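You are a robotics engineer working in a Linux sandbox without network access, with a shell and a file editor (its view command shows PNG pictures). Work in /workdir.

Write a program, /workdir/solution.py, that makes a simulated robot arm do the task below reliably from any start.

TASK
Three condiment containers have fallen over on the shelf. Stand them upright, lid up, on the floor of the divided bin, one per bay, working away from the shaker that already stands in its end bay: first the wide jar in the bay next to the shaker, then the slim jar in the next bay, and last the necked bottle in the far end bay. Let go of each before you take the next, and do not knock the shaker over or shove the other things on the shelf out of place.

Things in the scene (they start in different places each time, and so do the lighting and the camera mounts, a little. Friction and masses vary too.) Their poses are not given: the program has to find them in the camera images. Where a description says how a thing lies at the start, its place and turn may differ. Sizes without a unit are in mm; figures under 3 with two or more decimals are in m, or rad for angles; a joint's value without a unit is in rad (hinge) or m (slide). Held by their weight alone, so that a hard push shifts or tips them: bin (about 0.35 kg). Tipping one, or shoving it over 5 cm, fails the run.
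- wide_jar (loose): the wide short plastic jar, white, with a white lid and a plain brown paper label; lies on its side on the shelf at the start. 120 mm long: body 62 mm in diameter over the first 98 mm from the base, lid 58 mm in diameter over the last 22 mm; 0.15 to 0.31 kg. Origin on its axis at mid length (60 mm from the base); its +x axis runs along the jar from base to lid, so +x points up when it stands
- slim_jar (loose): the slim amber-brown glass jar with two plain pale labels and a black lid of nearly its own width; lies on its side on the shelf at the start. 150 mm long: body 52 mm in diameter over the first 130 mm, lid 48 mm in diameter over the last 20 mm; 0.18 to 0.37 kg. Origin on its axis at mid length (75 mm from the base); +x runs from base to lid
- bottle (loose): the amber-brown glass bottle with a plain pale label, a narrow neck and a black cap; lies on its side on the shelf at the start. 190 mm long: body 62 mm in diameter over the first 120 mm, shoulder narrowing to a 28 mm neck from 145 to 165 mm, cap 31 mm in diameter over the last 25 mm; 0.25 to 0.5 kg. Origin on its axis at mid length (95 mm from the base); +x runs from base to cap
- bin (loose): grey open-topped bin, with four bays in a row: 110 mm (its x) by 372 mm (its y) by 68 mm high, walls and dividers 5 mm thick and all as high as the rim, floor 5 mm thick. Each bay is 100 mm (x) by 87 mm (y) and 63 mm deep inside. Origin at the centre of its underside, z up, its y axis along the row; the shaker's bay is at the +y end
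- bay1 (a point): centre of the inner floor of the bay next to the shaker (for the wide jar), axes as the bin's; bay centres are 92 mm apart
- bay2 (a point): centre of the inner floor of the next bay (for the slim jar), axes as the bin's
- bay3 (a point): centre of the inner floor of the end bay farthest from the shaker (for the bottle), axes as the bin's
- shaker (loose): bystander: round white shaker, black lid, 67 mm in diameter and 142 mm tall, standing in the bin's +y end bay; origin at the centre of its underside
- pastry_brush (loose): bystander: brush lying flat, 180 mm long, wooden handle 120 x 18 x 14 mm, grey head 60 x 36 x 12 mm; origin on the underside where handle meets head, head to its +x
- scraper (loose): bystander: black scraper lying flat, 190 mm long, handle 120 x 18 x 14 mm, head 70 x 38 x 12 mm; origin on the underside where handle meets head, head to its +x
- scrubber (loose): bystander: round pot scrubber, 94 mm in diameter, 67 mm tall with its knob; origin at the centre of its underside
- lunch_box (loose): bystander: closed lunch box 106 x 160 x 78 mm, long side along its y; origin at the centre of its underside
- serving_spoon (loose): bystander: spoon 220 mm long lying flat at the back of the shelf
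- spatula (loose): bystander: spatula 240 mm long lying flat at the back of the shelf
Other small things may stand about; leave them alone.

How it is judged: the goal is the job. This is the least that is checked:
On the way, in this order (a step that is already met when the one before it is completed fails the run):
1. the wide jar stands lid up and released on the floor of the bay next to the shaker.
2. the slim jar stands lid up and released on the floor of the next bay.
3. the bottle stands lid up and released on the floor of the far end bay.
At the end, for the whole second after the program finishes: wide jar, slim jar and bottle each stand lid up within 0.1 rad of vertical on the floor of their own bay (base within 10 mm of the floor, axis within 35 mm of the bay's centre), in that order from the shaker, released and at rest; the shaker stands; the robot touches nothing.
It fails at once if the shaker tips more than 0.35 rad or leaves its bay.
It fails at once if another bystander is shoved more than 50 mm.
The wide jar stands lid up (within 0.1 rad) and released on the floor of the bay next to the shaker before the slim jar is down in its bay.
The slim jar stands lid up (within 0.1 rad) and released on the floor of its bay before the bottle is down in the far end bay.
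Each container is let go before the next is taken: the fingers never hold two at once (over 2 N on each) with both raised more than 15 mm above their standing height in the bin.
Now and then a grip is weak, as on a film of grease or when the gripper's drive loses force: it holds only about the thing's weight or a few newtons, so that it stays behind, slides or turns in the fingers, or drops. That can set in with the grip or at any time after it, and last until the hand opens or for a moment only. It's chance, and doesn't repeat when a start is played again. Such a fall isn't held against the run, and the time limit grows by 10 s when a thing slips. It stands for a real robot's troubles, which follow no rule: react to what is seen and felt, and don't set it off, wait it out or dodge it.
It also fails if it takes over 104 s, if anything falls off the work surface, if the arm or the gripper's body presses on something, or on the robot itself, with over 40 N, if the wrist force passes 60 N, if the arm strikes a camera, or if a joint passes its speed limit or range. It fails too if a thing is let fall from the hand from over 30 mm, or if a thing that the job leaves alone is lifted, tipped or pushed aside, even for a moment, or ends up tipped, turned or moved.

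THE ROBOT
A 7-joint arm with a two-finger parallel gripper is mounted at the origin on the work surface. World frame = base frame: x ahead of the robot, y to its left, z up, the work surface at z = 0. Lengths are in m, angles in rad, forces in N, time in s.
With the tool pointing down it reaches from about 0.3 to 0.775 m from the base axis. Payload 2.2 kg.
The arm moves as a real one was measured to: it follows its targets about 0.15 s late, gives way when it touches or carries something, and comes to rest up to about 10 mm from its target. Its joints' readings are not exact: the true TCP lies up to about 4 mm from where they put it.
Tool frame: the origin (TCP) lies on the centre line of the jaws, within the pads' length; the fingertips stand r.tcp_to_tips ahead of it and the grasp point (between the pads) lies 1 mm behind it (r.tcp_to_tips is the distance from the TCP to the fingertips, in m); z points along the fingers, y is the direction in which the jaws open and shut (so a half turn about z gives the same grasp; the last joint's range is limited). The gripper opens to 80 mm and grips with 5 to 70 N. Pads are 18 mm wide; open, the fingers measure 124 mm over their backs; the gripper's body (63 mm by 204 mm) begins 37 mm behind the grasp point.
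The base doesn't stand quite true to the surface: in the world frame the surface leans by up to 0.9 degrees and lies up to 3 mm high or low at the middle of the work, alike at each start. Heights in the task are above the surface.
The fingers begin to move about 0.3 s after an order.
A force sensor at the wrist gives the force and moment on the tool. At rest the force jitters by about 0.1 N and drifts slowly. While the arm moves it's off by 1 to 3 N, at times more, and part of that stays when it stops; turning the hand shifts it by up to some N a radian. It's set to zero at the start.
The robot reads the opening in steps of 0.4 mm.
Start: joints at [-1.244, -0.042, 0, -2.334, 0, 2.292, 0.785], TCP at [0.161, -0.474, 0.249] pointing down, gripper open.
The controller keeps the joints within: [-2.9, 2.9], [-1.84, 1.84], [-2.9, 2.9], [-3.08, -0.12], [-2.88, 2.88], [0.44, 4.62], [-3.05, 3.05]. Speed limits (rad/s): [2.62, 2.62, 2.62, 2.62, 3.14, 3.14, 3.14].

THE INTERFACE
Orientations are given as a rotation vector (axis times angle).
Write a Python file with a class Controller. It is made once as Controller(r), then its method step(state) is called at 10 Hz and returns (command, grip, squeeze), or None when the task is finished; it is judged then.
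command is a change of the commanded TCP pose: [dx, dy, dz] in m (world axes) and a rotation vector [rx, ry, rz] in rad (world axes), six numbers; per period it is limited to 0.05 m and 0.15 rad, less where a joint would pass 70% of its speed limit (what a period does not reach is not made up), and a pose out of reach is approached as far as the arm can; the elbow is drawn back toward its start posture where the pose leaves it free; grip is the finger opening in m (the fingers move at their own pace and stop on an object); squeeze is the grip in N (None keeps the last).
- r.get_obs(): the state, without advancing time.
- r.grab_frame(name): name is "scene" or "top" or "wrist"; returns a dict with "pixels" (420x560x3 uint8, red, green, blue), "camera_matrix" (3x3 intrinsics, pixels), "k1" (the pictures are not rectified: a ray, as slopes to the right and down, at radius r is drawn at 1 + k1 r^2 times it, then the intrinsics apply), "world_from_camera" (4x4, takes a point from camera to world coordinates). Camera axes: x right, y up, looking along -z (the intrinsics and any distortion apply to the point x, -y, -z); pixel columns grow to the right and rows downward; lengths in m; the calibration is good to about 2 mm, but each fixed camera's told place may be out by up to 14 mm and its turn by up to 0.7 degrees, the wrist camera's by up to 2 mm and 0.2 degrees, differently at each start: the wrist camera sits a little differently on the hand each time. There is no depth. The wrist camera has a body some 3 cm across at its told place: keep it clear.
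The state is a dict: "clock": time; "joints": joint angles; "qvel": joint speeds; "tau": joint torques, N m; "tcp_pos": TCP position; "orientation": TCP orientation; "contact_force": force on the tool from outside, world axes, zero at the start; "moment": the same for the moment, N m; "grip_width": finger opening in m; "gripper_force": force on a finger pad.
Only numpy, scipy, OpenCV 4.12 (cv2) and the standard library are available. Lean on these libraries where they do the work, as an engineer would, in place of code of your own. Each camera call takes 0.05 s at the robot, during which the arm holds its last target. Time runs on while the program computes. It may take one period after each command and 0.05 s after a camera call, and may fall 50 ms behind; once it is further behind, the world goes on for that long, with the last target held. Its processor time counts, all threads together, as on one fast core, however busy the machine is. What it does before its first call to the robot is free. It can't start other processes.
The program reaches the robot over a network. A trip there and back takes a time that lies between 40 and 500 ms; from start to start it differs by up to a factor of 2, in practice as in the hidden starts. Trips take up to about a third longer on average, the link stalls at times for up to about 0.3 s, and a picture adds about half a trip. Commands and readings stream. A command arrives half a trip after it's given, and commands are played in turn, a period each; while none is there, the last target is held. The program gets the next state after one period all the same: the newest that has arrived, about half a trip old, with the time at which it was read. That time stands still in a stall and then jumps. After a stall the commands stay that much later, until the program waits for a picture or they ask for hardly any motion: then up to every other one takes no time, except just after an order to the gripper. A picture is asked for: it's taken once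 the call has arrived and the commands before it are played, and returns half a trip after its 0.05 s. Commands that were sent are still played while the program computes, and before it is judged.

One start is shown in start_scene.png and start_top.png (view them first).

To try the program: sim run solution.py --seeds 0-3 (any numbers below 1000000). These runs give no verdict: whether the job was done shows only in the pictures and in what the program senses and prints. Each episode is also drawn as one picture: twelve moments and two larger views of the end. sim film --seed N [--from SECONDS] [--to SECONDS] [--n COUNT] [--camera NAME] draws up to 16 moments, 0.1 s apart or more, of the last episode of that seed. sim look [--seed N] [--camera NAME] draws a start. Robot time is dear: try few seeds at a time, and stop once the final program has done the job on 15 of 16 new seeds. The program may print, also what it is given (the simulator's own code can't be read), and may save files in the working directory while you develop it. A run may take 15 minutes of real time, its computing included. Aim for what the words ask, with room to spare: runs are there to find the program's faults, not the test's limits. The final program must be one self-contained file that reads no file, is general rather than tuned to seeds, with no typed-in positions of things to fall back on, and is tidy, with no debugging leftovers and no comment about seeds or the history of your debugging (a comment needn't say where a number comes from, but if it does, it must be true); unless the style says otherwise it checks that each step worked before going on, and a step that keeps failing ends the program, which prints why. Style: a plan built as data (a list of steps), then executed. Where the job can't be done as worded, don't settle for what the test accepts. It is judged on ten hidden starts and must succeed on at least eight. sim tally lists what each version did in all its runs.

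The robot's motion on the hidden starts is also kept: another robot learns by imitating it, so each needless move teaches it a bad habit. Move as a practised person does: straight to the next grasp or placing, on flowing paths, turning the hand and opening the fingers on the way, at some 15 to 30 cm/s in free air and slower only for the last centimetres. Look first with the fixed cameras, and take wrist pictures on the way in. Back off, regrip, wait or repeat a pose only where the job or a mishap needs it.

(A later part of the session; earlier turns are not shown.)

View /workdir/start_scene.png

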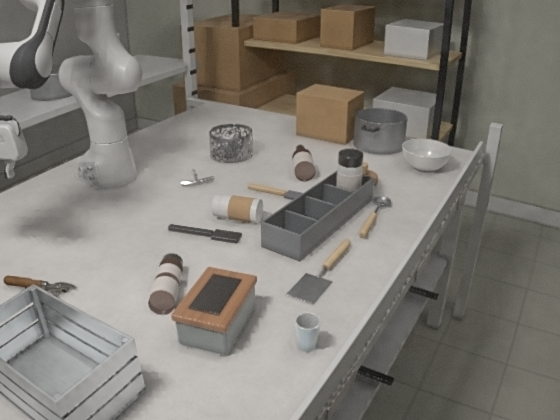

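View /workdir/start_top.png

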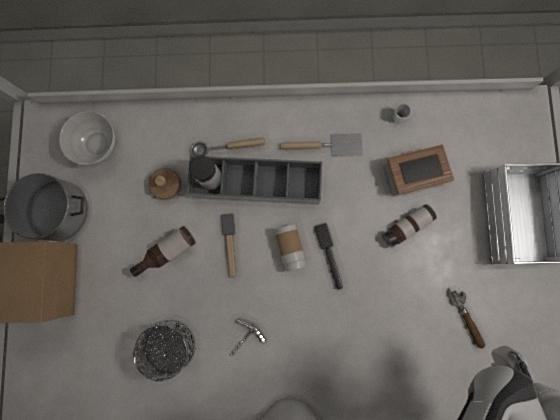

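View /workdir/m.png

```text
seed 0: ran (31.74 s)
  peaks (forces smoothed over 0.04 s; joint_speed as a share of its limit): {'wrist_N': 1.14, 'joint_speed': 0.69}
  printed:
    [array([ 0.47335824, -0.35216775,  0.03      ]), array([ 0.49129598, -0.05309309,  0.03      ]), array([0.52122689, 0.29516571, 0.03      ])]
seed 0 drawn, picture: /workdir/pics/film_27_0.png
1 run
0.00 [-1.6 -1.4 -0.2] [0. 0. 0.] [-1.244 -0.043  0.    -2.337 -0.     2.292  0.785] [0. 0. 0.] [-0.002 -0.001 -0.002]
0.27 [-6.3 -5.4 -0.6] [0.    0.    0.001] [-1.244 -0.043  0.    -2.337  0.     2.292  0.785] [-0.  -0.1 -0.1] [ 0.003  0.005 -0.002]
0.37 [-13.7 -11.7  -1.4] [0.    0.    0.002] [-1.244 -0.043  0.    -2.337  0.     2.292  0.785] [-0.1 -0.2 -0.2] [-0.008  0.003 -0.001]
0.47 [-23.7 -20.2  -2.4] [0.    0.    0.004] [-1.244 -0.043  0.    -2.337  0.     2.292  0.785] [-0.2  0.   0.1] [-0.005  0.014 -0.001]
0.58 [-34.  -29.6  -3.9] [0.001 0.    0.01 ] [-1.243 -0.043  0.003 -2.338 -0.     2.292  0.786] [-1.7 -0.1 -0.5] [-0.039  0.07   0.001]
0.68 [-42.8 -38.9  -6.1] [0.003 0.001 0.018] [-1.238 -0.043  0.01  -2.34  -0.     2.292  0.793] [-1.9  0.1  0.6] [-0.027  0.072 -0.003]
0.76 [-50.7 -48.   -8.7] [0.005 0.003 0.023] [-1.229 -0.044  0.02  -2.344  0.     2.292  0.808] [-2.3 -1.4  0.9] [-0.044  0.041  0.004]
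0.88 [-53.6 -53.5 -10.6] [0.006 0.005 0.028] [-1.213 -0.052  0.037 -2.353 -0.     2.292  0.84 ] [-0.3 -0.5 -0.9] [-0.036 -0.004 -0.003]
0.96 [-62.1 -61.7 -11.4] [0.005 0.006 0.032] [-1.2   -0.062  0.048 -2.363 -0.     2.292  0.864] [-1.  -0.9 -0.1] [-0.011 -0.021 -0.003]
1.07 [-67.9 -66.6 -11.4] [0.002 0.007 0.034] [-1.182 -0.079  0.066 -2.378  0.     2.292  0.9  ] [-0.9  0.7  0.2] [-0.054  0.054 -0.003]
1.17 [-73.5 -71.7 -11.8] [-0.     0.008  0.037] [-1.164 -0.094  0.084 -2.39   0.001  2.292  0.937] [ 0.1 -0.6 -1. ] [-0.029  0.047  0.   ]
1.27 [-75.1 -73.6 -12. ] [-0.003  0.008  0.04 ] [-1.139 -0.11   0.108 -2.404  0.005  2.292  0.983] [-0.7  0.2 -0.4] [-0.003  0.007  0.005]
1.38 [-74.1 -73.  -11.9] [-0.006  0.007  0.042] [-1.109 -0.125  0.136 -2.415  0.011  2.292  1.038] [-0.1  1.7 -1.3] [ 0.013 -0.006 -0.004]
1.47 [-76.1 -74.4 -12. ] [-0.008  0.006  0.043] [-1.083 -0.136  0.159 -2.422  0.016  2.29   1.085] [ 0.2 -0.1 -0.5] [ 0.014  0.002 -0.006]
1.57 [-75.8 -73.5 -11.7] [-0.01   0.004  0.043] [-1.053 -0.145  0.184 -2.425  0.023  2.287  1.138] [-0.9  0.   0.1] [0.02  0.003 0.002]
1.66 [-76.1 -72.8 -11.7] [-0.011  0.003  0.044] [-1.026 -0.15   0.207 -2.425  0.028  2.284  1.188] [ 0.8 -0.3  1.2] [ 0.011 -0.011  0.006]
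1.75 [-75.9 -70.7 -12.3] [-0.013  0.001  0.044] [-0.997 -0.153  0.23  -2.425  0.033  2.284  1.239] [ 0.1  1.2 -0.5] [ 0.046 -0.001  0.002]
1.87 [-70.2 -63.2 -11.7] [-0.017 -0.001  0.042] [-0.961 -0.154  0.257 -2.419  0.036  2.282  1.305] [ 1.1 -0.4 -0.2] [ 0.044 -0.014 -0.   ]
1.98 [-65.3 -56.5  -9.2] [-0.022 -0.004  0.041] [-0.928 -0.154  0.28  -2.408  0.037  2.277  1.364] [ 0.2 -1.1 -0.3] [ 0.052 -0.02   0.001]
2.07 [-62.5 -51.7  -6.4] [-0.026 -0.008  0.039] [-0.901 -0.153  0.298 -2.397  0.037  2.271  1.413] [ 0.6 -0.6 -0.4] [0.06  0.012 0.003]
2.17 [-56.8 -44.5  -3.9] [-0.028 -0.012  0.036] [-0.872 -0.147  0.314 -2.381  0.037  2.265  1.462] [-0.7  0.3 -0.5] [ 0.076  0.013 -0.005]
2.27 [-49.1 -36.7  -2.6] [-0.026 -0.016  0.033] [-0.845 -0.134  0.327 -2.361  0.037  2.26   1.508] [0.1 1.  1. ] [0.079 0.012 0.001]
2.36 [-40.7 -29.4  -2.2] [-0.022 -0.019  0.029] [-0.822 -0.118  0.335 -2.341  0.037  2.256  1.545] [-0.3  0.8 -0.4] [0.067 0.011 0.005]
2.47 [-28.6 -19.3  -1.7] [-0.015 -0.022  0.023] [-0.796 -0.097  0.341 -2.316  0.037  2.251  1.583] [0.4 0.8 0.1] [ 0.063 -0.005  0.008]
2.58 [-17.3 -10.1  -1.1] [-0.008 -0.024  0.018] [-0.773 -0.078  0.342 -2.293  0.037  2.245  1.613] [-0.1  0.1  0.3] [ 0.046 -0.     0.002]
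2.94 [-1.5  2.  -0.6] [ 0.002 -0.022  0.009] [-0.735 -0.046  0.337 -2.255  0.032  2.231  1.659] [ 0.7  0.4 -0.2] [ 0.019  0.014 -0.003]
3.02 [-1.8  1.1 -0.6] [ 0.002 -0.021  0.007] [-0.734 -0.046  0.335 -2.254  0.032  2.23   1.659] [ 0.1 -0.3  0.4] [-0.006  0.032 -0.002]
3.14 [-2.1  0.5 -0.6] [ 0.003 -0.021  0.006] [-0.732 -0.046  0.331 -2.254  0.032  2.229  1.659] [ 0.3 -0.  -0.1] [-0.009  0.031 -0.005]
3.23 [-2.1  0.6 -0.5] [ 0.003 -0.021  0.006] [-0.725 -0.046  0.324 -2.254  0.032  2.229  1.659] [ 0.2 -0.2 -0.6] [-0.003  0.026  0.004]
3.33 [-2.   0.9 -0.5] [ 0.003 -0.021  0.007] [-0.716 -0.046  0.316 -2.254  0.032  2.229  1.659] [ 0.4 -0.1 -0.2] [0.004 0.024 0.001]
3.44 [-2.   1.  -0.4] [ 0.003 -0.021  0.007] [-0.704 -0.046  0.304 -2.254  0.031  2.229  1.66 ] [ 0.3  0.1 -0.1] [ 0.005  0.025 -0.001]
3.54 [-2.   0.9 -0.4] [ 0.003 -0.021  0.007] [-0.694 -0.046  0.295 -2.254  0.031  2.229  1.66 ] [ 0.2 -0.1 -0.2] [0.012 0.027 0.005]
3.64 [-2.   0.9 -0.3] [ 0.003 -0.021  0.007] [-0.685 -0.046  0.285 -2.254  0.031  2.229  1.66 ] [ 0.1 -0.1 -0.2] [0.005 0.029 0.004]
3.74 [-2.   0.9 -0.3] [ 0.003 -0.021  0.007] [-0.675 -0.046  0.275 -2.254  0.03   2.229  1.66 ] [-0.1 -0.1  0. ] [-0.003  0.028  0.   ]
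3.84 [-1.9  3.5  2.1] [-0.003 -0.02   0.024] [-0.666 -0.045  0.266 -2.254  0.03   2.229  1.661] [ 0.  -0.1 -0.2] [0.006 0.03  0.002]
4.20 [-1.6 10.8  8.6] [-0.019 -0.016  0.07 ] [-0.638 -0.045  0.239 -2.254  0.029  2.229  1.661] [0.1 0.1 0.1] [ 0.004  0.028 -0.   ]
4.29 [-1.1 21.7 18.5] [-0.046 -0.011  0.14 ] [-0.637 -0.045  0.237 -2.254  0.029  2.229  1.662] [-0.1  0.2 -0.2] [0.003 0.034 0.   ]
4.40 [-0.9 34.6 30.7] [-0.078 -0.002  0.224] [-0.635 -0.044  0.234 -2.254  0.029  2.229  1.665] [-0.4  0.6  0.4] [0.028 0.013 0.004]
4.50 [-1.9 47.  43. ] [-0.112  0.01   0.31 ] [-0.633 -0.039  0.225 -2.254  0.029  2.229  1.675] [0.6 0.9 0. ] [ 0.059 -0.012  0.009]
4.60 [-4.7 56.1 53. ] [-0.143  0.029  0.383] [-0.633 -0.026  0.207 -2.252  0.029  2.229  1.696] [1.1 1.3 0.5] [ 0.024 -0.011  0.018]
4.70 [-7.7 62.4 59.4] [-0.159  0.047  0.436] [-0.633 -0.001  0.181 -2.246  0.043  2.231  1.723] [-0.3 -1.1  0.9] [-0.009  0.026  0.012]
4.77 [-8.1 71.  67. ] [-0.178  0.056  0.498] [-0.634  0.022  0.161 -2.24   0.061  2.24   1.741] [-1.1 -1.8  0.9] [-0.063  0.005  0.012]
4.89 [-8.5 68.6 63.6] [-0.172  0.056  0.489] [-0.642  0.073  0.128 -2.226  0.11   2.267  1.779] [ 1.3 -0.6  1.4] [-0.12  -0.012  0.006]
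5.00 [-9.1 64.1 58.8] [-0.162  0.053  0.465] [-0.657  0.124  0.102 -2.209  0.164  2.294  1.813] [ 2.6 -1.5  0.6] [-0.213  0.025 -0.002]
5.10 [-9.9 57.4 52.3] [-0.147  0.049  0.425] [-0.675  0.175  0.083 -2.19   0.221  2.318  1.844] [-0.7 -0.3 -1.7] [-0.288  0.051 -0.008]
5.19 [-10.4  49.1  44.3] [-0.127  0.044  0.371] [-0.693  0.221  0.07  -2.169  0.275  2.336  1.871] [ 0.4 -3.5 -0.6] [-0.358  0.098 -0.007]
5.30 [-10.7  35.2  30.8] [-0.093  0.036  0.277] [-0.714  0.272  0.06  -2.143  0.336  2.355  1.903] [ 2.4 -2.3 -0.4] [-0.406  0.138 -0.015]
5.38 [-10.6  24.3  20.1] [-0.066  0.03   0.201] [-0.73   0.308  0.056 -2.123  0.377  2.366  1.926] [ 1.1 -1.  -0.1] [-0.452  0.165 -0.018]
5.48 [-10.2  13.7   9.7] [-0.038  0.025  0.125] [-0.747  0.344  0.055 -2.101  0.418  2.375  1.95 ] [ 0.9 -2.8  0.4] [-0.488  0.202 -0.026]
5.60 [-9.4  5.4  1.7] [-0.015  0.021  0.065] [-0.761  0.373  0.055 -2.081  0.449  2.38   1.973] [ 1.2 -2.   0.4] [-0.52   0.235 -0.031]
5.69 [-8.3  2.4 -0.7] [-0.006  0.02   0.041] [-0.765  0.384  0.055 -2.071  0.46   2.38   1.985] [ 1.8 -1.9  0.9] [-0.522  0.247 -0.036]
5.80 [-6.7  2.  -0.2] [-0.003  0.02   0.029] [-0.765  0.386  0.056 -2.067  0.463  2.38   1.995] [ 2.  -1.6  0.8] [-0.483  0.231 -0.012]
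5.90 [-5.3  2.8  0.4] [0.003 0.019 0.01 ] [-0.766  0.386  0.059 -2.066  0.463  2.38   2.002] [ 2.  -1.9  1.1] [-0.464  0.211 -0.016]
6.25 [-5.1  2.8  0.7] [ 0.021  0.015 -0.04 ] [-0.776  0.386  0.069 -2.066  0.463  2.38   2.006] [ 1.6 -1.5  0.7] [-0.482  0.23  -0.023]
6.35 [-5.1  2.8  0.8] [ 0.044  0.011 -0.108] [-0.777  0.386  0.07  -2.066  0.463  2.38   2.006] [ 1.7 -1.4  0.9] [-0.478  0.251 -0.01 ]
6.43 [-4.9  3.1  0.8] [ 0.072  0.006 -0.195] [-0.778  0.386  0.071 -2.066  0.463  2.38   2.006] [ 1.4 -1.6  0.5] [-0.478  0.249 -0.014]
6.54 [-3.9  4.   1. ] [ 0.105 -0.001 -0.293] [-0.778  0.386  0.074 -2.065  0.462  2.38   2.005] [ 1.1 -1.9  0.6] [-0.463  0.241 -0.043]
6.65 [-3.   4.5  1.5] [ 0.13  -0.008 -0.375] [-0.778  0.386  0.077 -2.064  0.447  2.38   1.989] [ 2.1 -1.6  0.3] [-0.449  0.227 -0.026]
6.75 [-2.7  4.5  1.9] [ 0.146 -0.013 -0.435] [-0.778  0.386  0.081 -2.061  0.415  2.38   1.96 ] [ 1.7 -1.6  0.9] [-0.442  0.213 -0.018]
6.85 [-2.6  4.4  2.3] [ 0.154 -0.018 -0.473] [-0.778  0.386  0.087 -2.058  0.372  2.38   1.917] [ 2.6 -1.5  1.6] [-0.408  0.179 -0.019]
6.95 [-2.6  4.2  2.6] [ 0.157 -0.021 -0.49 ] [-0.778  0.386  0.093 -2.055  0.322  2.38   1.865] [ 1.1 -0.9  1.2] [-0.377  0.144 -0.016]
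7.03 [-2.8  4.2  2.6] [ 0.165 -0.024 -0.517] [-0.778  0.386  0.098 -2.053  0.284  2.38   1.823] [ 1.6 -1.2  0.7] [-0.341  0.115 -0.008]
7.14 [-3.3  4.   2.5] [ 0.155 -0.022 -0.479] [-0.778  0.386  0.105 -2.051  0.221  2.38   1.75 ] [ 0.9 -0.1  2.1] [-0.297  0.074  0.   ]
7.24 [-3.8  4.1  2.2] [ 0.144 -0.017 -0.439] [-0.775  0.386  0.108 -2.051  0.169  2.38   1.687] [ 1.2  0.2 -0.4] [-0.253  0.049 -0.006]
7.35 [-4.   4.2  1.8] [ 0.125 -0.009 -0.368] [-0.768  0.386  0.109 -2.051  0.114  2.381  1.619] [ 1.5 -0.2  1.1] [-0.194  0.042  0.003]
7.45 [-3.1  3.7  1.9] [ 0.098 -0.003 -0.283] [-0.761  0.386  0.109 -2.051  0.067  2.388  1.559] [0.1 1.2 0.4] [-0.154  0.003  0.01 ]
7.55 [-1.9  3.2  2.1] [ 0.07   0.003 -0.193] [-0.755  0.386  0.109 -2.051  0.026  2.396  1.506] [1.2 0.3 0.1] [-0.117 -0.021  0.008]
7.65 [-1.1  2.9  1.7] [ 0.048  0.007 -0.12 ] [-0.75   0.386  0.109 -2.054 -0.007  2.406  1.462] [-0.4 -0.3 -0. ] [-0.075 -0.025  0.014]
7.74 [-0.9  2.9  1. ] [ 0.035  0.009 -0.072] [-0.748  0.386  0.109 -2.057 -0.027  2.414  1.432] [-0.2  0.6  0.1] [-0.044 -0.023  0.014]
7.85 [-0.8  2.9  0.4] [ 0.027  0.01  -0.041] [-0.746  0.386  0.109 -2.06  -0.038  2.42   1.41 ] [0.2 0.2 0.1] [-0.034 -0.018  0.019]
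7.93 [-0.8  2.7  0.4] [ 0.025  0.01  -0.03 ] [-0.745  0.386  0.108 -2.06  -0.04   2.421  1.401] [0.1 0.7 0.2] [-0.019 -0.017  0.009]
8.05 [-1.1 -0.4 -0.1] [ 0.024  0.011 -0.037] [-0.743  0.386  0.105 -2.06  -0.04   2.422  1.395] [-0.   0.4 -0.3] [-0.031 -0.016  0.004]
8.41 [-1.7 -8.2 -1.5] [ 0.021  0.013 -0.071] [-0.733  0.386  0.095 -2.06  -0.04   2.422  1.39 ] [-0.2 -0.   0.2] [-0.02  -0.015 -0.002]
8.52 [ -2.4 -20.1  -3.5] [ 0.02   0.014 -0.13 ] [-0.732  0.386  0.094 -2.06  -0.04   2.422  1.39 ] [-0.2  0.1 -0. ] [-0.022 -0.014  0.   ]
8.60 [ -3.2 -35.5  -6.2] [ 0.02   0.015 -0.206] [-0.731  0.386  0.094 -2.06  -0.04   2.422  1.388] [-0.1 -0.4  0.1] [-0.048 -0.001 -0.   ]
8.69 [ -3.7 -52.5  -9.7] [ 0.019  0.016 -0.288] [-0.729  0.386  0.094 -2.062 -0.04   2.423  1.38 ] [-0.5 -0.8  0.2] [-0.084  0.014 -0.005]
8.81 [ -2.8 -66.8 -14.8] [ 0.02   0.019 -0.358] [-0.717  0.385  0.094 -2.068 -0.04   2.425  1.355] [ 0.2 -0.7 -0.9] [-0.103  0.002 -0.01 ]
8.90 [ -1.6 -79.2 -18.9] [ 0.021  0.022 -0.425] [-0.705  0.377  0.099 -2.082 -0.04   2.429  1.324] [-0.3 -1.7 -0.7] [-0.107 -0.01  -0.011]
9.01 [  0.3 -85.6 -20.7] [ 0.023  0.024 -0.47 ] [-0.692  0.356  0.114 -2.108 -0.041  2.432  1.277] [ 0.2 -0.4  1.2] [-0.082 -0.02  -0.004]
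9.11 [  1.1 -90.5 -21. ] [ 0.023  0.026 -0.506] [-0.68   0.329  0.133 -2.139 -0.044  2.434  1.223] [-2.  -0.7  0.2] [-0.066 -0.011 -0.003]
9.19 [  1.  -97.  -21.5] [ 0.023  0.027 -0.547] [-0.67   0.304  0.152 -2.169 -0.047  2.437  1.17 ] [-0.3 -1.8 -0.4] [-0.065  0.001 -0.002]
9.30 [  1.  -95.6 -20.8] [ 0.022  0.028 -0.55 ] [-0.655  0.269  0.178 -2.208 -0.048  2.44   1.094] [-1.6 -1.1 -1. ] [-0.05   0.016  0.005]
9.41 [  0.9 -91.5 -20. ] [ 0.022  0.029 -0.537] [-0.637  0.235  0.205 -2.245 -0.049  2.443  1.013] [-2.1 -0.5  2.8] [-0.031  0.038  0.003]
9.45 [   0.1 -102.1  -21.8] [ 0.02   0.03  -0.592] [-0.629  0.222  0.216 -2.259 -0.049  2.444  0.98 ] [-1.2 -0.   1.6] [-0.034  0.035  0.008]
9.61 [  0.6 -81.  -18. ] [ 0.016  0.029 -0.489] [-0.597  0.177  0.255 -2.304 -0.049  2.445  0.857] [ 1.1 -1.2  3. ] [-0.022  0.052  0.015]
9.69 [  0.  -78.4 -17.1] [ 0.013  0.027 -0.477] [-0.579  0.156  0.272 -2.323 -0.049  2.445  0.801] [-1.1  0.1  0.3] [ 0.066  0.053 -0.002]
9.81 [ -0.6 -69.9 -15.1] [ 0.008  0.025 -0.417] [-0.558  0.133  0.289 -2.344 -0.049  2.445  0.721] [-2.9 -1.5 -0.3] [-0.069  0.094  0.014]
9.90 [ -0.1 -59.9 -13.7] [ 0.005  0.023 -0.358] [-0.538  0.117  0.304 -2.356 -0.048  2.445  0.659] [-4.  -0.1 -1. ] [-0.04   0.086  0.026]
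10.02 [  1.5 -39.5 -10.6] [ 0.002  0.018 -0.255] [-0.507  0.101  0.32  -2.368 -0.049  2.445  0.589] [-3.   1.  -1.8] [0.028 0.097 0.026]
10.11 [  2.3 -24.4  -7.9] [-0.001  0.015 -0.176] [-0.484  0.089  0.328 -2.376 -0.049  2.445  0.541] [-1.8 -1.4 -0.6] [0.045 0.102 0.026]
10.21 [  2.8 -12.6  -5.5] [-0.004  0.012 -0.106] [-0.462  0.08   0.33  -2.381 -0.048  2.445  0.496] [-3.8  0.  -0.2] [0.033 0.113 0.042]
10.30 [ 2.9 -5.5 -4.1] [-0.006  0.01  -0.059] [-0.448  0.074  0.33  -2.385 -0.048  2.445  0.464] [-2.5 -1.6  0.7] [0.031 0.119 0.046]
10.41 [ 2.9 -1.3 -3.3] [-0.008  0.009 -0.028] [-0.439  0.07   0.33  -2.387 -0.048  2.445  0.441] [-3.4 -0.7  0.3] [0.027 0.119 0.037]
10.48 [ 2.7 -1.  -3.3] [-0.008  0.009 -0.018] [-0.435  0.07   0.326 -2.388 -0.048  2.445  0.431] [-2.3 -1.4  0.2] [0.005 0.132 0.026]
10.61 [ 2.4 -2.6 -2.9] [-0.005  0.007 -0.026] [-0.426  0.07   0.314 -2.388 -0.048  2.445  0.422] [-2.7 -2.3 -0.2] [-0.049  0.13   0.026]
10.98 [ 2.3 -2.5 -1.7] [ 0.004  0.    -0.062] [-0.392  0.07   0.281 -2.388 -0.045  2.445  0.417] [-2.4 -1.7  0. ] [-0.034  0.12   0.026]
11.10 [ 2.3 -2.5  0.7] [ 0.018 -0.011 -0.124] [-0.389  0.07   0.278 -2.388 -0.045  2.445  0.417] [-2.6 -2.   0. ] [-0.031  0.123  0.02 ]
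11.19 [ 2.3 -2.6  3.9] [ 0.037 -0.025 -0.201] [-0.386  0.07   0.275 -2.388 -0.045  2.445  0.413] [-3.  -1.6 -0.1] [-0.038  0.126  0.024]
11.28 [ 2.3 -2.3  7.6] [ 0.059 -0.042 -0.287] [-0.381  0.07   0.271 -2.388 -0.045  2.445  0.404] [-3.  -2.1  0. ] [-0.056  0.127  0.021]
11.40 [ 1.9 -0.9 11.4] [ 0.085 -0.059 -0.36 ] [-0.371  0.07   0.263 -2.389 -0.045  2.445  0.374] [-2.6 -2.4 -0.2] [-0.036  0.125  0.011]
11.50 [ 1.2  0.3 15.1] [ 0.105 -0.074 -0.422] [-0.36   0.07   0.257 -2.391 -0.058  2.445  0.337] [-2.8 -2.3 -1.7] [-0.033  0.12   0.027]
11.60 [ 0.1  0.9 18.3] [ 0.117 -0.088 -0.466] [-0.348  0.071  0.25  -2.393 -0.088  2.445  0.293] [-3.3 -2.3  0.4] [-0.016  0.136  0.018]
11.69 [-0.6  1.5 20.3] [ 0.127 -0.099 -0.503] [-0.337  0.076  0.245 -2.394 -0.125  2.445  0.247] [-3.2 -3.7  1.6] [0.007 0.105 0.02 ]
11.79 [-1.6  2.  20.2] [ 0.131 -0.103 -0.516] [-0.325  0.086  0.239 -2.394 -0.172  2.445  0.191] [-3.3 -3.2  0.4] [0.041 0.092 0.023]
11.90 [-2.9  2.4 18.6] [ 0.129 -0.1   -0.505] [-0.311  0.099  0.232 -2.394 -0.228  2.445  0.125] [-2.  -3.6  0.1] [0.079 0.084 0.017]
12.00 [-4.   2.5 17.3] [ 0.125 -0.095 -0.486] [-0.297  0.11   0.226 -2.394 -0.284  2.445  0.062] [-2.1 -4.1 -0.6] [0.123 0.082 0.027]
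12.10 [-4.7  2.5 15.9] [ 0.116 -0.087 -0.452] [-0.284  0.121  0.219 -2.394 -0.34   2.445 -0.001] [-2.4 -3.3 -0.5] [0.157 0.082 0.027]
12.20 [-5.2  2.3 14.2] [ 0.102 -0.074 -0.403] [-0.27   0.131  0.211 -2.394 -0.397  2.445 -0.062] [-2.  -4.5  1.6] [0.199 0.072 0.027]
< truncated lines 115-165 >
...6  0.042]
17.89 [ 3.1 -3.  -3.5] [-0.035  0.009 -0.058] [ 0.324  0.394  0.198 -2.004 -0.143  2.36  -1.146] [ 0.9 -3.4  0. ] [-0.148  0.     0.054]
17.98 [ 2.8 -2.7 -3.5] [-0.028  0.011 -0.032] [ 0.323  0.393  0.198 -2.005 -0.134  2.363 -1.179] [ 0.  -3.9  0. ] [-0.166 -0.013  0.054]
18.07 [ 2.6 -2.3 -3.5] [-0.025  0.013 -0.02 ] [ 0.323  0.393  0.198 -2.006 -0.129  2.364 -1.194] [ 0.7 -3.8  0.4] [-0.164 -0.022  0.033]
18.18 [ 2.7  0.6 -4.2] [-0.022  0.017 -0.022] [ 0.323  0.392  0.198 -2.007 -0.125  2.365 -1.204] [ 0.7 -4.5 -0.3] [-0.15  -0.009  0.039]
18.63 [ 3.4  8.3 -6.5] [-0.015  0.03  -0.041] [ 0.324  0.392  0.196 -2.007 -0.114  2.366 -1.217] [ 0.9 -4.5 -0.3] [-0.178 -0.025  0.037]
18.73 [  5.   20.1 -10.1] [-0.014  0.044 -0.076] [ 0.324  0.392  0.195 -2.007 -0.113  2.366 -1.217] [ 0.7 -4.2  0.1] [-0.17  -0.025  0.033]
18.83 [  7.2  35.  -14.7] [-0.013  0.062 -0.12 ] [ 0.325  0.391  0.194 -2.009 -0.113  2.367 -1.22 ] [ 0.5 -3.3  0.1] [-0.148 -0.022  0.035]
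18.94 [ 10.1  49.9 -19.9] [-0.012  0.08  -0.166] [ 0.326  0.385  0.188 -2.016 -0.113  2.372 -1.235] [ 1.2 -3.3  0.1] [-0.1   -0.021  0.033]
19.04 [ 13.3  63.  -24.8] [-0.012  0.098 -0.209] [ 0.326  0.371  0.176 -2.035 -0.113  2.383 -1.265] [-0.  -4.1 -0.1] [-0.109 -0.026  0.023]
19.13 [ 16.3  74.9 -28.7] [-0.013  0.113 -0.249] [ 0.325  0.348  0.16  -2.062 -0.113  2.398 -1.307] [-0.  -4.9  0.1] [-0.098 -0.008  0.029]
19.23 [ 18.6  83.4 -31.2] [-0.013  0.126 -0.28 ] [ 0.318  0.313  0.145 -2.104 -0.113  2.42  -1.368] [-0.8 -2.9  0.5] [-0.09   0.02   0.028]
19.34 [ 20.2  86.7 -32. ] [-0.011  0.134 -0.299] [ 0.3    0.267  0.131 -2.159 -0.113  2.451 -1.451] [ 1.  -4.4 -2.6] [-0.11   0.037  0.023]
19.43 [ 21.7  90.5 -33.2] [-0.011  0.142 -0.32 ] [ 0.278  0.222  0.12  -2.211 -0.113  2.481 -1.534] [ 0.5 -3.2 -0.1] [-0.128  0.066  0.022]
19.54 [ 22.   88.1 -32.8] [-0.011  0.143 -0.321] [ 0.249  0.167  0.106 -2.276 -0.111  2.521 -1.646] [ 0.9 -4.5  0.7] [-0.148  0.1    0.011]
19.63 [ 21.8  87.9 -33.1] [-0.01   0.145 -0.326] [ 0.223  0.119  0.093 -2.33  -0.102  2.556 -1.754] [ 0.5 -2.1  0.2] [-0.153  0.144  0.018]
19.73 [ 20.8  83.6 -32. ] [-0.008  0.143 -0.318] [ 0.196  0.068  0.075 -2.387 -0.081  2.593 -1.886] [ 0.1 -3.5  0.6] [-0.172  0.182  0.006]
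19.84 [ 18.8  76.1 -29.6] [-0.005  0.137 -0.298] [ 0.171  0.015  0.053 -2.442 -0.049  2.629 -2.034] [ 0.1 -5.1 -1.4] [-0.205  0.223  0.001]
19.93 [ 17.5  72.4 -28.3] [-0.003  0.134 -0.286] [ 0.156 -0.022  0.032 -2.48  -0.017  2.653 -2.155] [ 0.7 -4.   1.1] [-0.206  0.258 -0.003]
20.04 [ 14.5  57.9 -23.9] [-0.001  0.118 -0.242] [ 0.14  -0.069 -0.005 -2.524  0.035  2.679 -2.331] [ 0.7 -4.4  0. ] [-0.243  0.285 -0.008]
20.11 [ 13.   51.6 -21.9] [-0.001  0.111 -0.223] [ 0.135 -0.093 -0.028 -2.544  0.064  2.689 -2.426] [ 3.3 -5.5  0.3] [-0.304  0.299 -0.018]
20.23 [  9.   32.4 -15.6] [-0.     0.087 -0.159] [ 0.133 -0.131 -0.072 -2.573  0.116  2.702 -2.59 ] [ 0.3 -3.6  0. ] [-0.286  0.331 -0.009]
20.32 [  6.3  18.6 -11.1] [-0.001  0.069 -0.113] [ 0.133 -0.153 -0.102 -2.588  0.15   2.706 -2.696] [ 2.3 -3.  -0.1] [-0.315  0.343 -0.023]
20.44 [ 3.5  4.8 -6.8] [-0.002  0.051 -0.066] [ 0.133 -0.174 -0.133 -2.601  0.182  2.707 -2.802] [ 1.6 -2.4  1.5] [-0.348  0.363 -0.019]
20.54 [ 1.8 -2.1 -4.4] [-0.003  0.041 -0.038] [ 0.133 -0.185 -0.149 -2.607  0.199  2.707 -2.861] [ 1.6 -3.4  1.4] [-0.361  0.369 -0.034]
20.64 [ 0.8 -4.2 -3.5] [-0.005  0.036 -0.022] [ 0.133 -0.19  -0.153 -2.611  0.206  2.707 -2.888] [ 2.  -3.6  0.6] [-0.34   0.373 -0.023]
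20.73 [ 0.4 -3.6 -3.6] [-0.006  0.036 -0.015] [ 0.134 -0.191 -0.153 -2.612  0.207  2.707 -2.895] [ 1.6 -2.5 -0.1] [-0.302  0.365 -0.01 ]
20.83 [ 0.3 -2.5 -3.8] [-0.007  0.036 -0.033] [ 0.136 -0.191 -0.153 -2.612  0.207  2.707 -2.897] [ 1.7 -2.6  1.2] [-0.282  0.382 -0.008]
21.19 [ 0.3 -2.3 -3.8] [-0.009  0.035 -0.092] [ 0.137 -0.191 -0.153 -2.612  0.207  2.707 -2.899] [ 2.  -2.7  0.7] [-0.291  0.368 -0.02 ]
21.28 [ 0.3 -2.3 -3.8] [-0.011  0.035 -0.182] [ 0.137 -0.191 -0.153 -2.612  0.207  2.707 -2.899] [ 1.8 -2.3  0.7] [-0.3    0.365 -0.012]
21.39 [ 0.3 -2.2 -3.8] [-0.013  0.033 -0.284] [ 0.138 -0.191 -0.154 -2.612  0.21   2.707 -2.908] [ 1.7 -2.3  0.8] [-0.293  0.366 -0.025]
21.46 [ 0.3 -2.4 -3.9] [-0.016  0.03  -0.388] [ 0.143 -0.191 -0.161 -2.612  0.216  2.707 -2.929] [ 1.6 -2.   0.5] [-0.273  0.374 -0.03 ]
21.57 [ 0.3 -3.9 -4. ] [-0.018  0.022 -0.463] [ 0.191 -0.193 -0.215 -2.612  0.224  2.707 -2.986] [ 1.4 -1.5  0.1] [-0.335  0.412 -0.001]
21.68 [ 1.7 -5.5 -1.4] [-0.015  0.011 -0.533] [ 0.306 -0.202 -0.339 -2.609  0.2    2.707 -3.016] [ 1.3 -2.3  0.3] [-0.335  0.4   -0.014]
21.78 [ 5.  -6.6  4.9] [-0.018 -0.01  -0.57 ] [ 0.474 -0.225 -0.519 -2.602  0.125  2.707 -3.021] [ 2.5 -0.9  1. ] [-0.341  0.371 -0.026]
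21.89 [ 7.8 -6.9 11.5] [-0.022 -0.032 -0.561] [ 0.654 -0.265 -0.712 -2.593  0.019  2.7   -3.021] [ 2.1 -2.6  1.3] [-0.345  0.339 -0.012]
21.98 [ 8.7 -7.2 15. ] [-0.027 -0.041 -0.519] [ 0.787 -0.307 -0.856 -2.582 -0.076  2.679 -3.021] [ 1.3 -1.8  1.6] [-0.331  0.387 -0.013]
22.09 [ 9.  -8.5 17.6] [-0.037 -0.045 -0.415] [ 0.959 -0.385 -1.042 -2.559 -0.23   2.627 -3.021] [ 2.1 -2.2  2. ] [-0.367  0.312 -0.017]
22.15 [ 8.2 -8.9 17.1] [-0.04  -0.041 -0.366] [ 1.028 -0.43  -1.117 -2.548 -0.302  2.596 -3.021] [ 2.  -1.6  0.5] [-0.409  0.295 -0.014]
22.15 [ 8.2 -8.9 17.1] [-0.04  -0.041 -0.366] [ 1.028 -0.43  -1.117 -2.548 -0.302  2.596 -3.021] [ 2.  -1.6  0.5] [-0.409  0.295 -0.014]
22.39 [ 1.5 -4.9  9.7] [-0.014 -0.018 -0.243] [ 1.176 -0.581 -1.275 -2.529 -0.469  2.509 -3.023] [ 1.2 -0.6 -0. ] [-0.451  0.305  0.003]
22.49 [ 0.3 -2.9  9.1] [-0.002 -0.016 -0.228] [ 1.19  -0.605 -1.289 -2.529 -0.482  2.5   -3.026] [ 1.2 -1.3  0.6] [-0.467  0.275 -0.006]
22.58 [ 0.  -1.9  9.3] [ 0.002 -0.016 -0.223] [ 1.193 -0.611 -1.291 -2.529 -0.484  2.498 -3.029] [ 1.5 -1.2  0.9] [-0.468  0.266 -0.009]
22.69 [ 0.1 -1.4  9.4] [ 0.002 -0.016 -0.221] [ 1.195 -0.612 -1.291 -2.529 -0.484  2.498 -3.03 ] [ 1.6 -1.4  0.9] [-0.487  0.256 -0.006]
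22.79 [ 0.1 -1.1  9.4] [ 0.002 -0.016 -0.22 ] [ 1.195 -0.612 -1.291 -2.529 -0.484  2.498 -3.03 ] [ 1.7 -1.3  0.6] [-0.482  0.258 -0.017]
22.89 [ 0.1 -1.1  9.4] [ 0.001 -0.016 -0.205] [ 1.195 -0.612 -1.291 -2.529 -0.484  2.498 -3.03 ] [ 2.  -1.1  0.9] [-0.48   0.258 -0.013]
23.00 [ 0.1 -1.2  9.4] [ 0.001 -0.016 -0.164] [ 1.195 -0.612 -1.291 -2.529 -0.484  2.497 -3.03 ] [ 1.8 -1.3  0.8] [-0.49   0.259 -0.015]
23.09 [ 0.1 -1.2  9.4] [ 0.    -0.016 -0.1  ] [ 1.195 -0.612 -1.291 -2.529 -0.484  2.497 -3.03 ] [ 1.9 -1.3  0.7] [-0.479  0.254 -0.019]
23.19 [ 0.1 -1.2  9.4] [-0.    -0.016 -0.017] [ 1.195 -0.612 -1.291 -2.529 -0.484  2.497 -3.03 ] [ 1.8 -1.4  1. ] [-0.483  0.254 -0.016]
23.29 [ 0.1 -1.2  9.4] [-0.    -0.015  0.079] [ 1.195 -0.612 -1.291 -2.529 -0.484  2.497 -3.027] [ 1.9 -1.1  0.9] [-0.487  0.251  0.002]
23.37 [ 0.1 -1.1  9.4] [ 0.003 -0.011  0.172] [ 1.195 -0.612 -1.291 -2.529 -0.484  2.497 -3.009] [ 2.1 -1.1  1.1] [-0.519  0.261  0.004]
23.49 [ 0.3  0.1 10.8] [ 0.016 -0.001  0.231] [ 1.191 -0.61  -1.284 -2.53  -0.484  2.501 -2.946] [ 2.  -0.4  0.6] [-0.489  0.262 -0.009]
23.59 [ 0.7  1.5 13.3] [ 0.024 -0.002  0.281] [ 1.172 -0.598 -1.262 -2.54  -0.484  2.523 -2.869] [ 3.6 -1.2  1.4] [-0.481  0.269 -0.021]
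23.68 [ 0.7  2.2 15.8] [ 0.026 -0.007  0.323] [ 1.139 -0.575 -1.227 -2.556 -0.484  2.554 -2.786] [-0.5 -1.9  0.9] [-0.468  0.316 -0.012]
23.79 [ 0.   2.7 18.8] [ 0.023 -0.013  0.33 ] [ 1.08  -0.535 -1.165 -2.577 -0.474  2.595 -2.676] [ 2.7 -1.3  1.5] [-0.435  0.355 -0.017]
23.89 [-0.7  3.  20.7] [ 0.019 -0.013  0.327] [ 1.01  -0.488 -1.088 -2.595 -0.458  2.629 -2.565] [ 1.8 -2.3  1.1] [-0.384  0.395 -0.018]
23.99 [-1.3  3.  21. ] [ 0.01  -0.01   0.307] [ 0.93  -0.438 -1.    -2.609 -0.447  2.656 -2.441] [ 1.4 -2.8  1.1] [-0.334  0.419 -0.016]
24.06 [-1.7  2.9 20.3] [ 0.003 -0.006  0.309] [ 0.874 -0.407 -0.936 -2.615 -0.446  2.67  -2.352] [ 1.1 -2.1 -0.1] [-0.301  0.442 -0.018]
24.06 [-1.7  2.9 20.3] [ 0.003 -0.006  0.373] [ 0.874 -0.407 -0.936 -2.615 -0.446  2.67  -2.352] [ 1.1 -2.1 -0.1] [-0.301  0.442 -0.018]
24.06 [-1.7  2.9 20.3] [ 0.003 -0.006  0.415] [ 0.874 -0.407 -0.936 -2.615 -0.446  2.67  -2.352] [ 1.1 -2.1 -0.1] [-0.301  0.442 -0.018]
24.38 [-2.9  3.1 13.2] [-0.004  0.015  0.082] [ 0.632 -0.3   -0.661 -2.622 -0.453  2.683 -1.957] [ 1.  -2.2  0.8] [-0.106  0.437 -0.031]
24.48 [-3.3  1.8 10.5] [-0.005  0.018  0.033] [ 0.597 -0.286 -0.624 -2.622 -0.457  2.683 -1.903] [ 1.  -3.9  0.1] [-0.117  0.477  0.004]
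24.59 [-3.2  0.7 10.6] [-0.     0.013 -0.03 ] [ 0.56  -0.279 -0.587 -2.622 -0.467  2.683 -1.828] [ 1.8 -3.8  1.9] [-0.111  0.455 -0.016]
24.69 [-3.   1.6 11.7] [ 0.004  0.005 -0.089] [ 0.521 -0.274 -0.541 -2.622 -0.478  2.683 -1.753] [ 0.7 -3.2  0.7] [-0.069  0.468 -0.02 ]
24.79 [-2.9  2.5 11.8] [ 0.007 -0.001 -0.136] [ 0.485 -0.268 -0.5   -2.622 -0.484  2.683 -1.695] [ 0.4 -4.2  0.9] [-0.03   0.471 -0.019]
24.88 [-2.7  2.4 11.4] [ 0.007 -0.002 -0.16 ] [ 0.46  -0.263 -0.473 -2.621 -0.484  2.683 -1.668] [ 1.  -3.3  0.8] [-0.028  0.479 -0.012]
24.99 [-3.   1.1 11. ] [ 0.001 -0.005 -0.162] [ 0.432 -0.257 -0.445 -2.62  -0.484  2.683 -1.653] [ 0.7 -4.5  0.5] [-0.032  0.475 -0.019]
25.09 [-4.7 -0.1 11. ] [-0.012 -0.012 -0.131] [ 0.413 -0.255 -0.427 -2.619 -0.484  2.683 -1.65 ] [ 1.2 -3.6  0.3] [-0.027  0.479 -0.015]
25.17 [-7.5 -0.6 11.2] [-0.027 -0.021 -0.075] [ 0.399 -0.254 -0.413 -2.619 -0.484  2.683 -1.65 ] [ 1.2 -4.   0.6] [-0.02   0.478 -0.013]
25.29 [-11.   -1.1  11.6] [-0.049 -0.033 -0.002] [ 0.379 -0.253 -0.392 -2.619 -0.484  2.683 -1.65 ] [ 1.2 -3.9  1. ] [-0.012  0.486 -0.016]
25.39 [-15.4  -1.4  11.8] [-0.072 -0.047  0.085] [ 0.363 -0.251 -0.376 -2.619 -0.483  2.683 -1.65 ] [ 1.  -3.8  0.7] [-0.009  0.48  -0.013]
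25.49 [-20.1  -1.5  11.8] [-0.092 -0.062  0.177] [ 0.347 -0.249 -0.359 -2.619 -0.475  2.683 -1.647] [ 1.5 -3.4  0.7] [-0.011  0.517  0.001]
25.57 [-24.4  -1.4  12.2] [-0.11  -0.079  0.266] [ 0.333 -0.245 -0.344 -2.615 -0.464  2.683 -1.634] [ 1.3 -4.3  0.5] [-0.002  0.489  0.004]
25.68 [-27.7  -1.6  12.6] [-0.125 -0.091  0.335] [ 0.315 -0.235 -0.321 -2.602 -0.445  2.669 -1.601] [-0.7 -3.9  0.7] [-0.009  0.501 -0.001]
25.78 [-30.4  -1.7  13.2] [-0.139 -0.096  0.392] [ 0.3   -0.221 -0.299 -2.581 -0.422  2.643 -1.555] [ 0.5 -3.3  0.5] [-0.002  0.476 -0.007]
25.78 [-36.2  -1.7  13.2] [-0.165 -0.114  0.51 ] [ 0.3   -0.221 -0.299 -2.581 -0.422  2.643 -1.555] [ 0.5 -3.3  0.5] [-0.002  0.476 -0.007]
25.99 [-32.6  -2.   14. ] [-0.154 -0.094  0.45 ] [ 0.27  -0.178 -0.255 -2.516 -0.363  2.565 -1.421] [-0.9 -4.4  1. ] [0.019 0.412 0.005]
26.08 [-33.1  -2.3  14.2] [-0.158 -0.091  0.466] [ 0.259 -0.154 -0.238 -2.48  -0.332  2.524 -1.352] [-0.7 -5.1  2.2] [0.022 0.367 0.005]
26.19 [-31.8  -2.8  14.1] [-0.154 -0.081  0.449] [ 0.246 -0.123 -0.222 -2.435 -0.293  2.474 -1.265] [-1.4 -4.9 -0.8] [0.022 0.324 0.01 ]
26.29 [-30.2  -3.2  14. ] [-0.148 -0.071  0.425] [ 0.236 -0.092 -0.21  -2.39  -0.256  2.426 -1.183] [-0.5 -3.9  0.4] [0.011 0.281 0.013]
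26.39 [-27.8  -3.6  13.8] [-0.138 -0.059  0.384] [ 0.226 -0.061 -0.201 -2.344 -0.217  2.38  -1.1  ] [ 0.9 -6.7  0.9] [0.004 0.23  0.014]
26.48 [-25.6  -3.9  13.6] [-0.128 -0.049  0.346] [ 0.218 -0.035 -0.195 -2.307 -0.185  2.342 -1.033] [-0.6 -5.   0.5] [-0.015  0.204  0.02 ]
26.57 [-21.6  -4.3  13.2] [-0.111 -0.032  0.272] [ 0.209 -0.005 -0.19  -2.263 -0.147  2.3   -0.955] [-0.6 -5.1  0.1] [-0.031  0.164  0.02 ]
26.68 [-16.9  -4.6  12.8] [-0.091 -0.013  0.181] [ 0.201  0.023 -0.187 -2.223 -0.111  2.262 -0.881] [-1.4 -3.1  0.5] [-0.055  0.128  0.025]
26.79 [-12.5  -4.8  12.3] [-0.082  0.01   0.074] [ 0.191  0.052 -0.183 -2.181 -0.073  2.223 -0.804] [-2.9 -4.2 -0.1] [-0.077  0.088  0.028]
26.88 [-12.3  -4.8  11.9] [-0.109  0.029  0.006] [ 0.184  0.071 -0.181 -2.153 -0.047  2.198 -0.752] [-2.2 -3.7 -0.1] [-0.103  0.067  0.034]
26.92 [-16.6  -4.8  11.8] [-0.17   0.041 -0.008] [ 0.181  0.077 -0.18  -2.144 -0.039  2.19  -0.735] [-1.5 -3.5 -0.2] [-0.102  0.057  0.039]
26.92 [-23.8  -4.8  11.8] [-0.255  0.05   0.004] [ 0.181  0.077 -0.18  -2.144 -0.039  2.19  -0.735] [-1.5 -3.5 -0.2] [-0.102  0.057  0.039]
27.19 [-26.   -4.4  11. ] [-0.327  0.103 -0.095] [ 0.162  0.109 -0.169 -2.1    0.002  2.151 -0.649] [-2.3 -4.   0.9] [-0.133  0.034  0.035]
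27.29 [-34.2  -4.   10.9] [-0.426  0.125 -0.089] [ 0.155  0.112 -0.164 -2.094  0.014  2.148 -0.646] [-1.7 -3.8 -0.4] [-0.154  0.042  0.059]
27.39 [-42.5  -3.7  11.2] [-0.52   0.148 -0.087] [ 0.146  0.116 -0.16  -2.089  0.04   2.148 -0.647] [-2.4 -3.4 -0.6] [-0.173  0.055  0.046]
27.47 [-50.2  -3.7  11.6] [-0.606  0.17  -0.078] [ 0.134  0.12  -0.157 -2.083  0.077  2.147 -0.664] [-2.4 -2.6  0.8] [-0.19   0.081  0.048]
27.59 [-54.1  -5.4  11.8] [-0.64   0.192 -0.07 ] [ 0.103  0.136 -0.152 -2.063  0.173  2.14  -0.726] [-2.4 -2.3  0.6] [-0.328  0.073  0.058]
27.69 [-56.9  -7.3  11.3] [-0.663  0.212 -0.056] [ 0.07   0.157 -0.146 -2.039  0.273  2.124 -0.795] [-2.2 -4.  -0.9] [-0.473  0.073  0.069]
27.78 [-58.4  -8.4  10.5] [-0.671  0.228 -0.041] [ 0.035  0.183 -0.137 -2.011  0.376  2.1   -0.864] [-2.3 -2.2  0.5] [-0.6    0.086  0.077]
27.88 [-57.8  -8.6   9.3] [-0.657  0.24  -0.026] [-0.005  0.214 -0.124 -1.979  0.482  2.067 -0.933] [-2.8 -5.3 -0.1] [-0.724  0.099  0.075]
27.98 [-54.3  -8.2   7.9] [-0.609  0.246 -0.015] [-0.051  0.253 -0.107 -1.94   0.597  2.021 -1.003] [-1.7 -4.1 -1.3] [-0.871  0.107  0.086]
28.07 [-48.4  -7.5   6.5] [-0.536  0.247 -0.007] [-0.101  0.297 -0.087 -1.899  0.705  1.968 -1.065] [-1.8 -3.7  0.8] [-1.006  0.123  0.093]
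28.18 [-40.   -6.5   5.2] [-0.437  0.243 -0.006] [-0.151  0.344 -0.062 -1.857  0.803  1.913 -1.117] [-1.5 -3.  -1.5] [-1.13   0.13   0.089]
28.29 [-29.1  -5.3   4. ] [-0.313  0.235 -0.008] [-0.207  0.399 -0.03  -1.81   0.902  1.851 -1.163] [-3.  -3.  -1.1] [-1.246  0.141  0.081]
28.38 [-21.3  -4.5   3.3] [-0.225  0.228 -0.009] [-0.249  0.44  -0.003 -1.777  0.966  1.807 -1.189] [-1.3 -2.9 -1. ] [-1.335  0.157  0.084]
28.42 [-18.7  -4.2   3.1] [-0.196  0.226 -0.009] [-0.263  0.454  0.007 -1.765  0.986  1.793 -1.197] [-3.7 -3.4 -0.2] [-1.346  0.158  0.084]
28.42 [-18.7  -4.2   3.1] [-0.196  0.226 -0.009] [-0.263  0.454  0.007 -1.765  0.986  1.793 -1.197] [-3.7 -3.4 -0.2] [-1.346  0.158  0.084]
28.69 [-3.9 -3.3  3.5] [-0.039  0.211 -0.008] [-0.353  0.535  0.083 -1.699  1.078  1.72  -1.226] [-1.8 -2.7 -1.7] [-1.462  0.185  0.069]
28.79 [-2.1 -3.2  4.8] [-0.022  0.208 -0.006] [-0.372  0.544  0.104 -1.69   1.081  1.714 -1.227] [-2.1 -2.9 -1.5] [-1.473  0.191  0.08 ]
28.89 [-1.2 -2.6  6.8] [-0.016  0.204 -0.005] [-0.383  0.546  0.117 -1.688  1.081  1.714 -1.227] [-2.1 -2.8 -1.1] [-1.455  0.182  0.089]
28.99 [-0.9 -1.7  8.4] [-0.01   0.201 -0.003] [-0.392  0.546  0.129 -1.687  1.081  1.714 -1.227] [-1.5 -2.6 -1.1] [-1.47   0.18   0.092]
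29.10 [-0.7 -1.1  9.8] [-0.004  0.199 -0.003] [-0.403  0.546  0.141 -1.687  1.081  1.714 -1.227] [-1.8 -2.2 -1.1] [-1.464  0.188  0.099]
29.18 [-0.7 -1.1 10.6] [ 0.001  0.198 -0.002] [-0.411  0.547  0.151 -1.687  1.081  1.714 -1.227] [-2.2 -2.8 -1.5] [-1.469  0.188  0.098]
```

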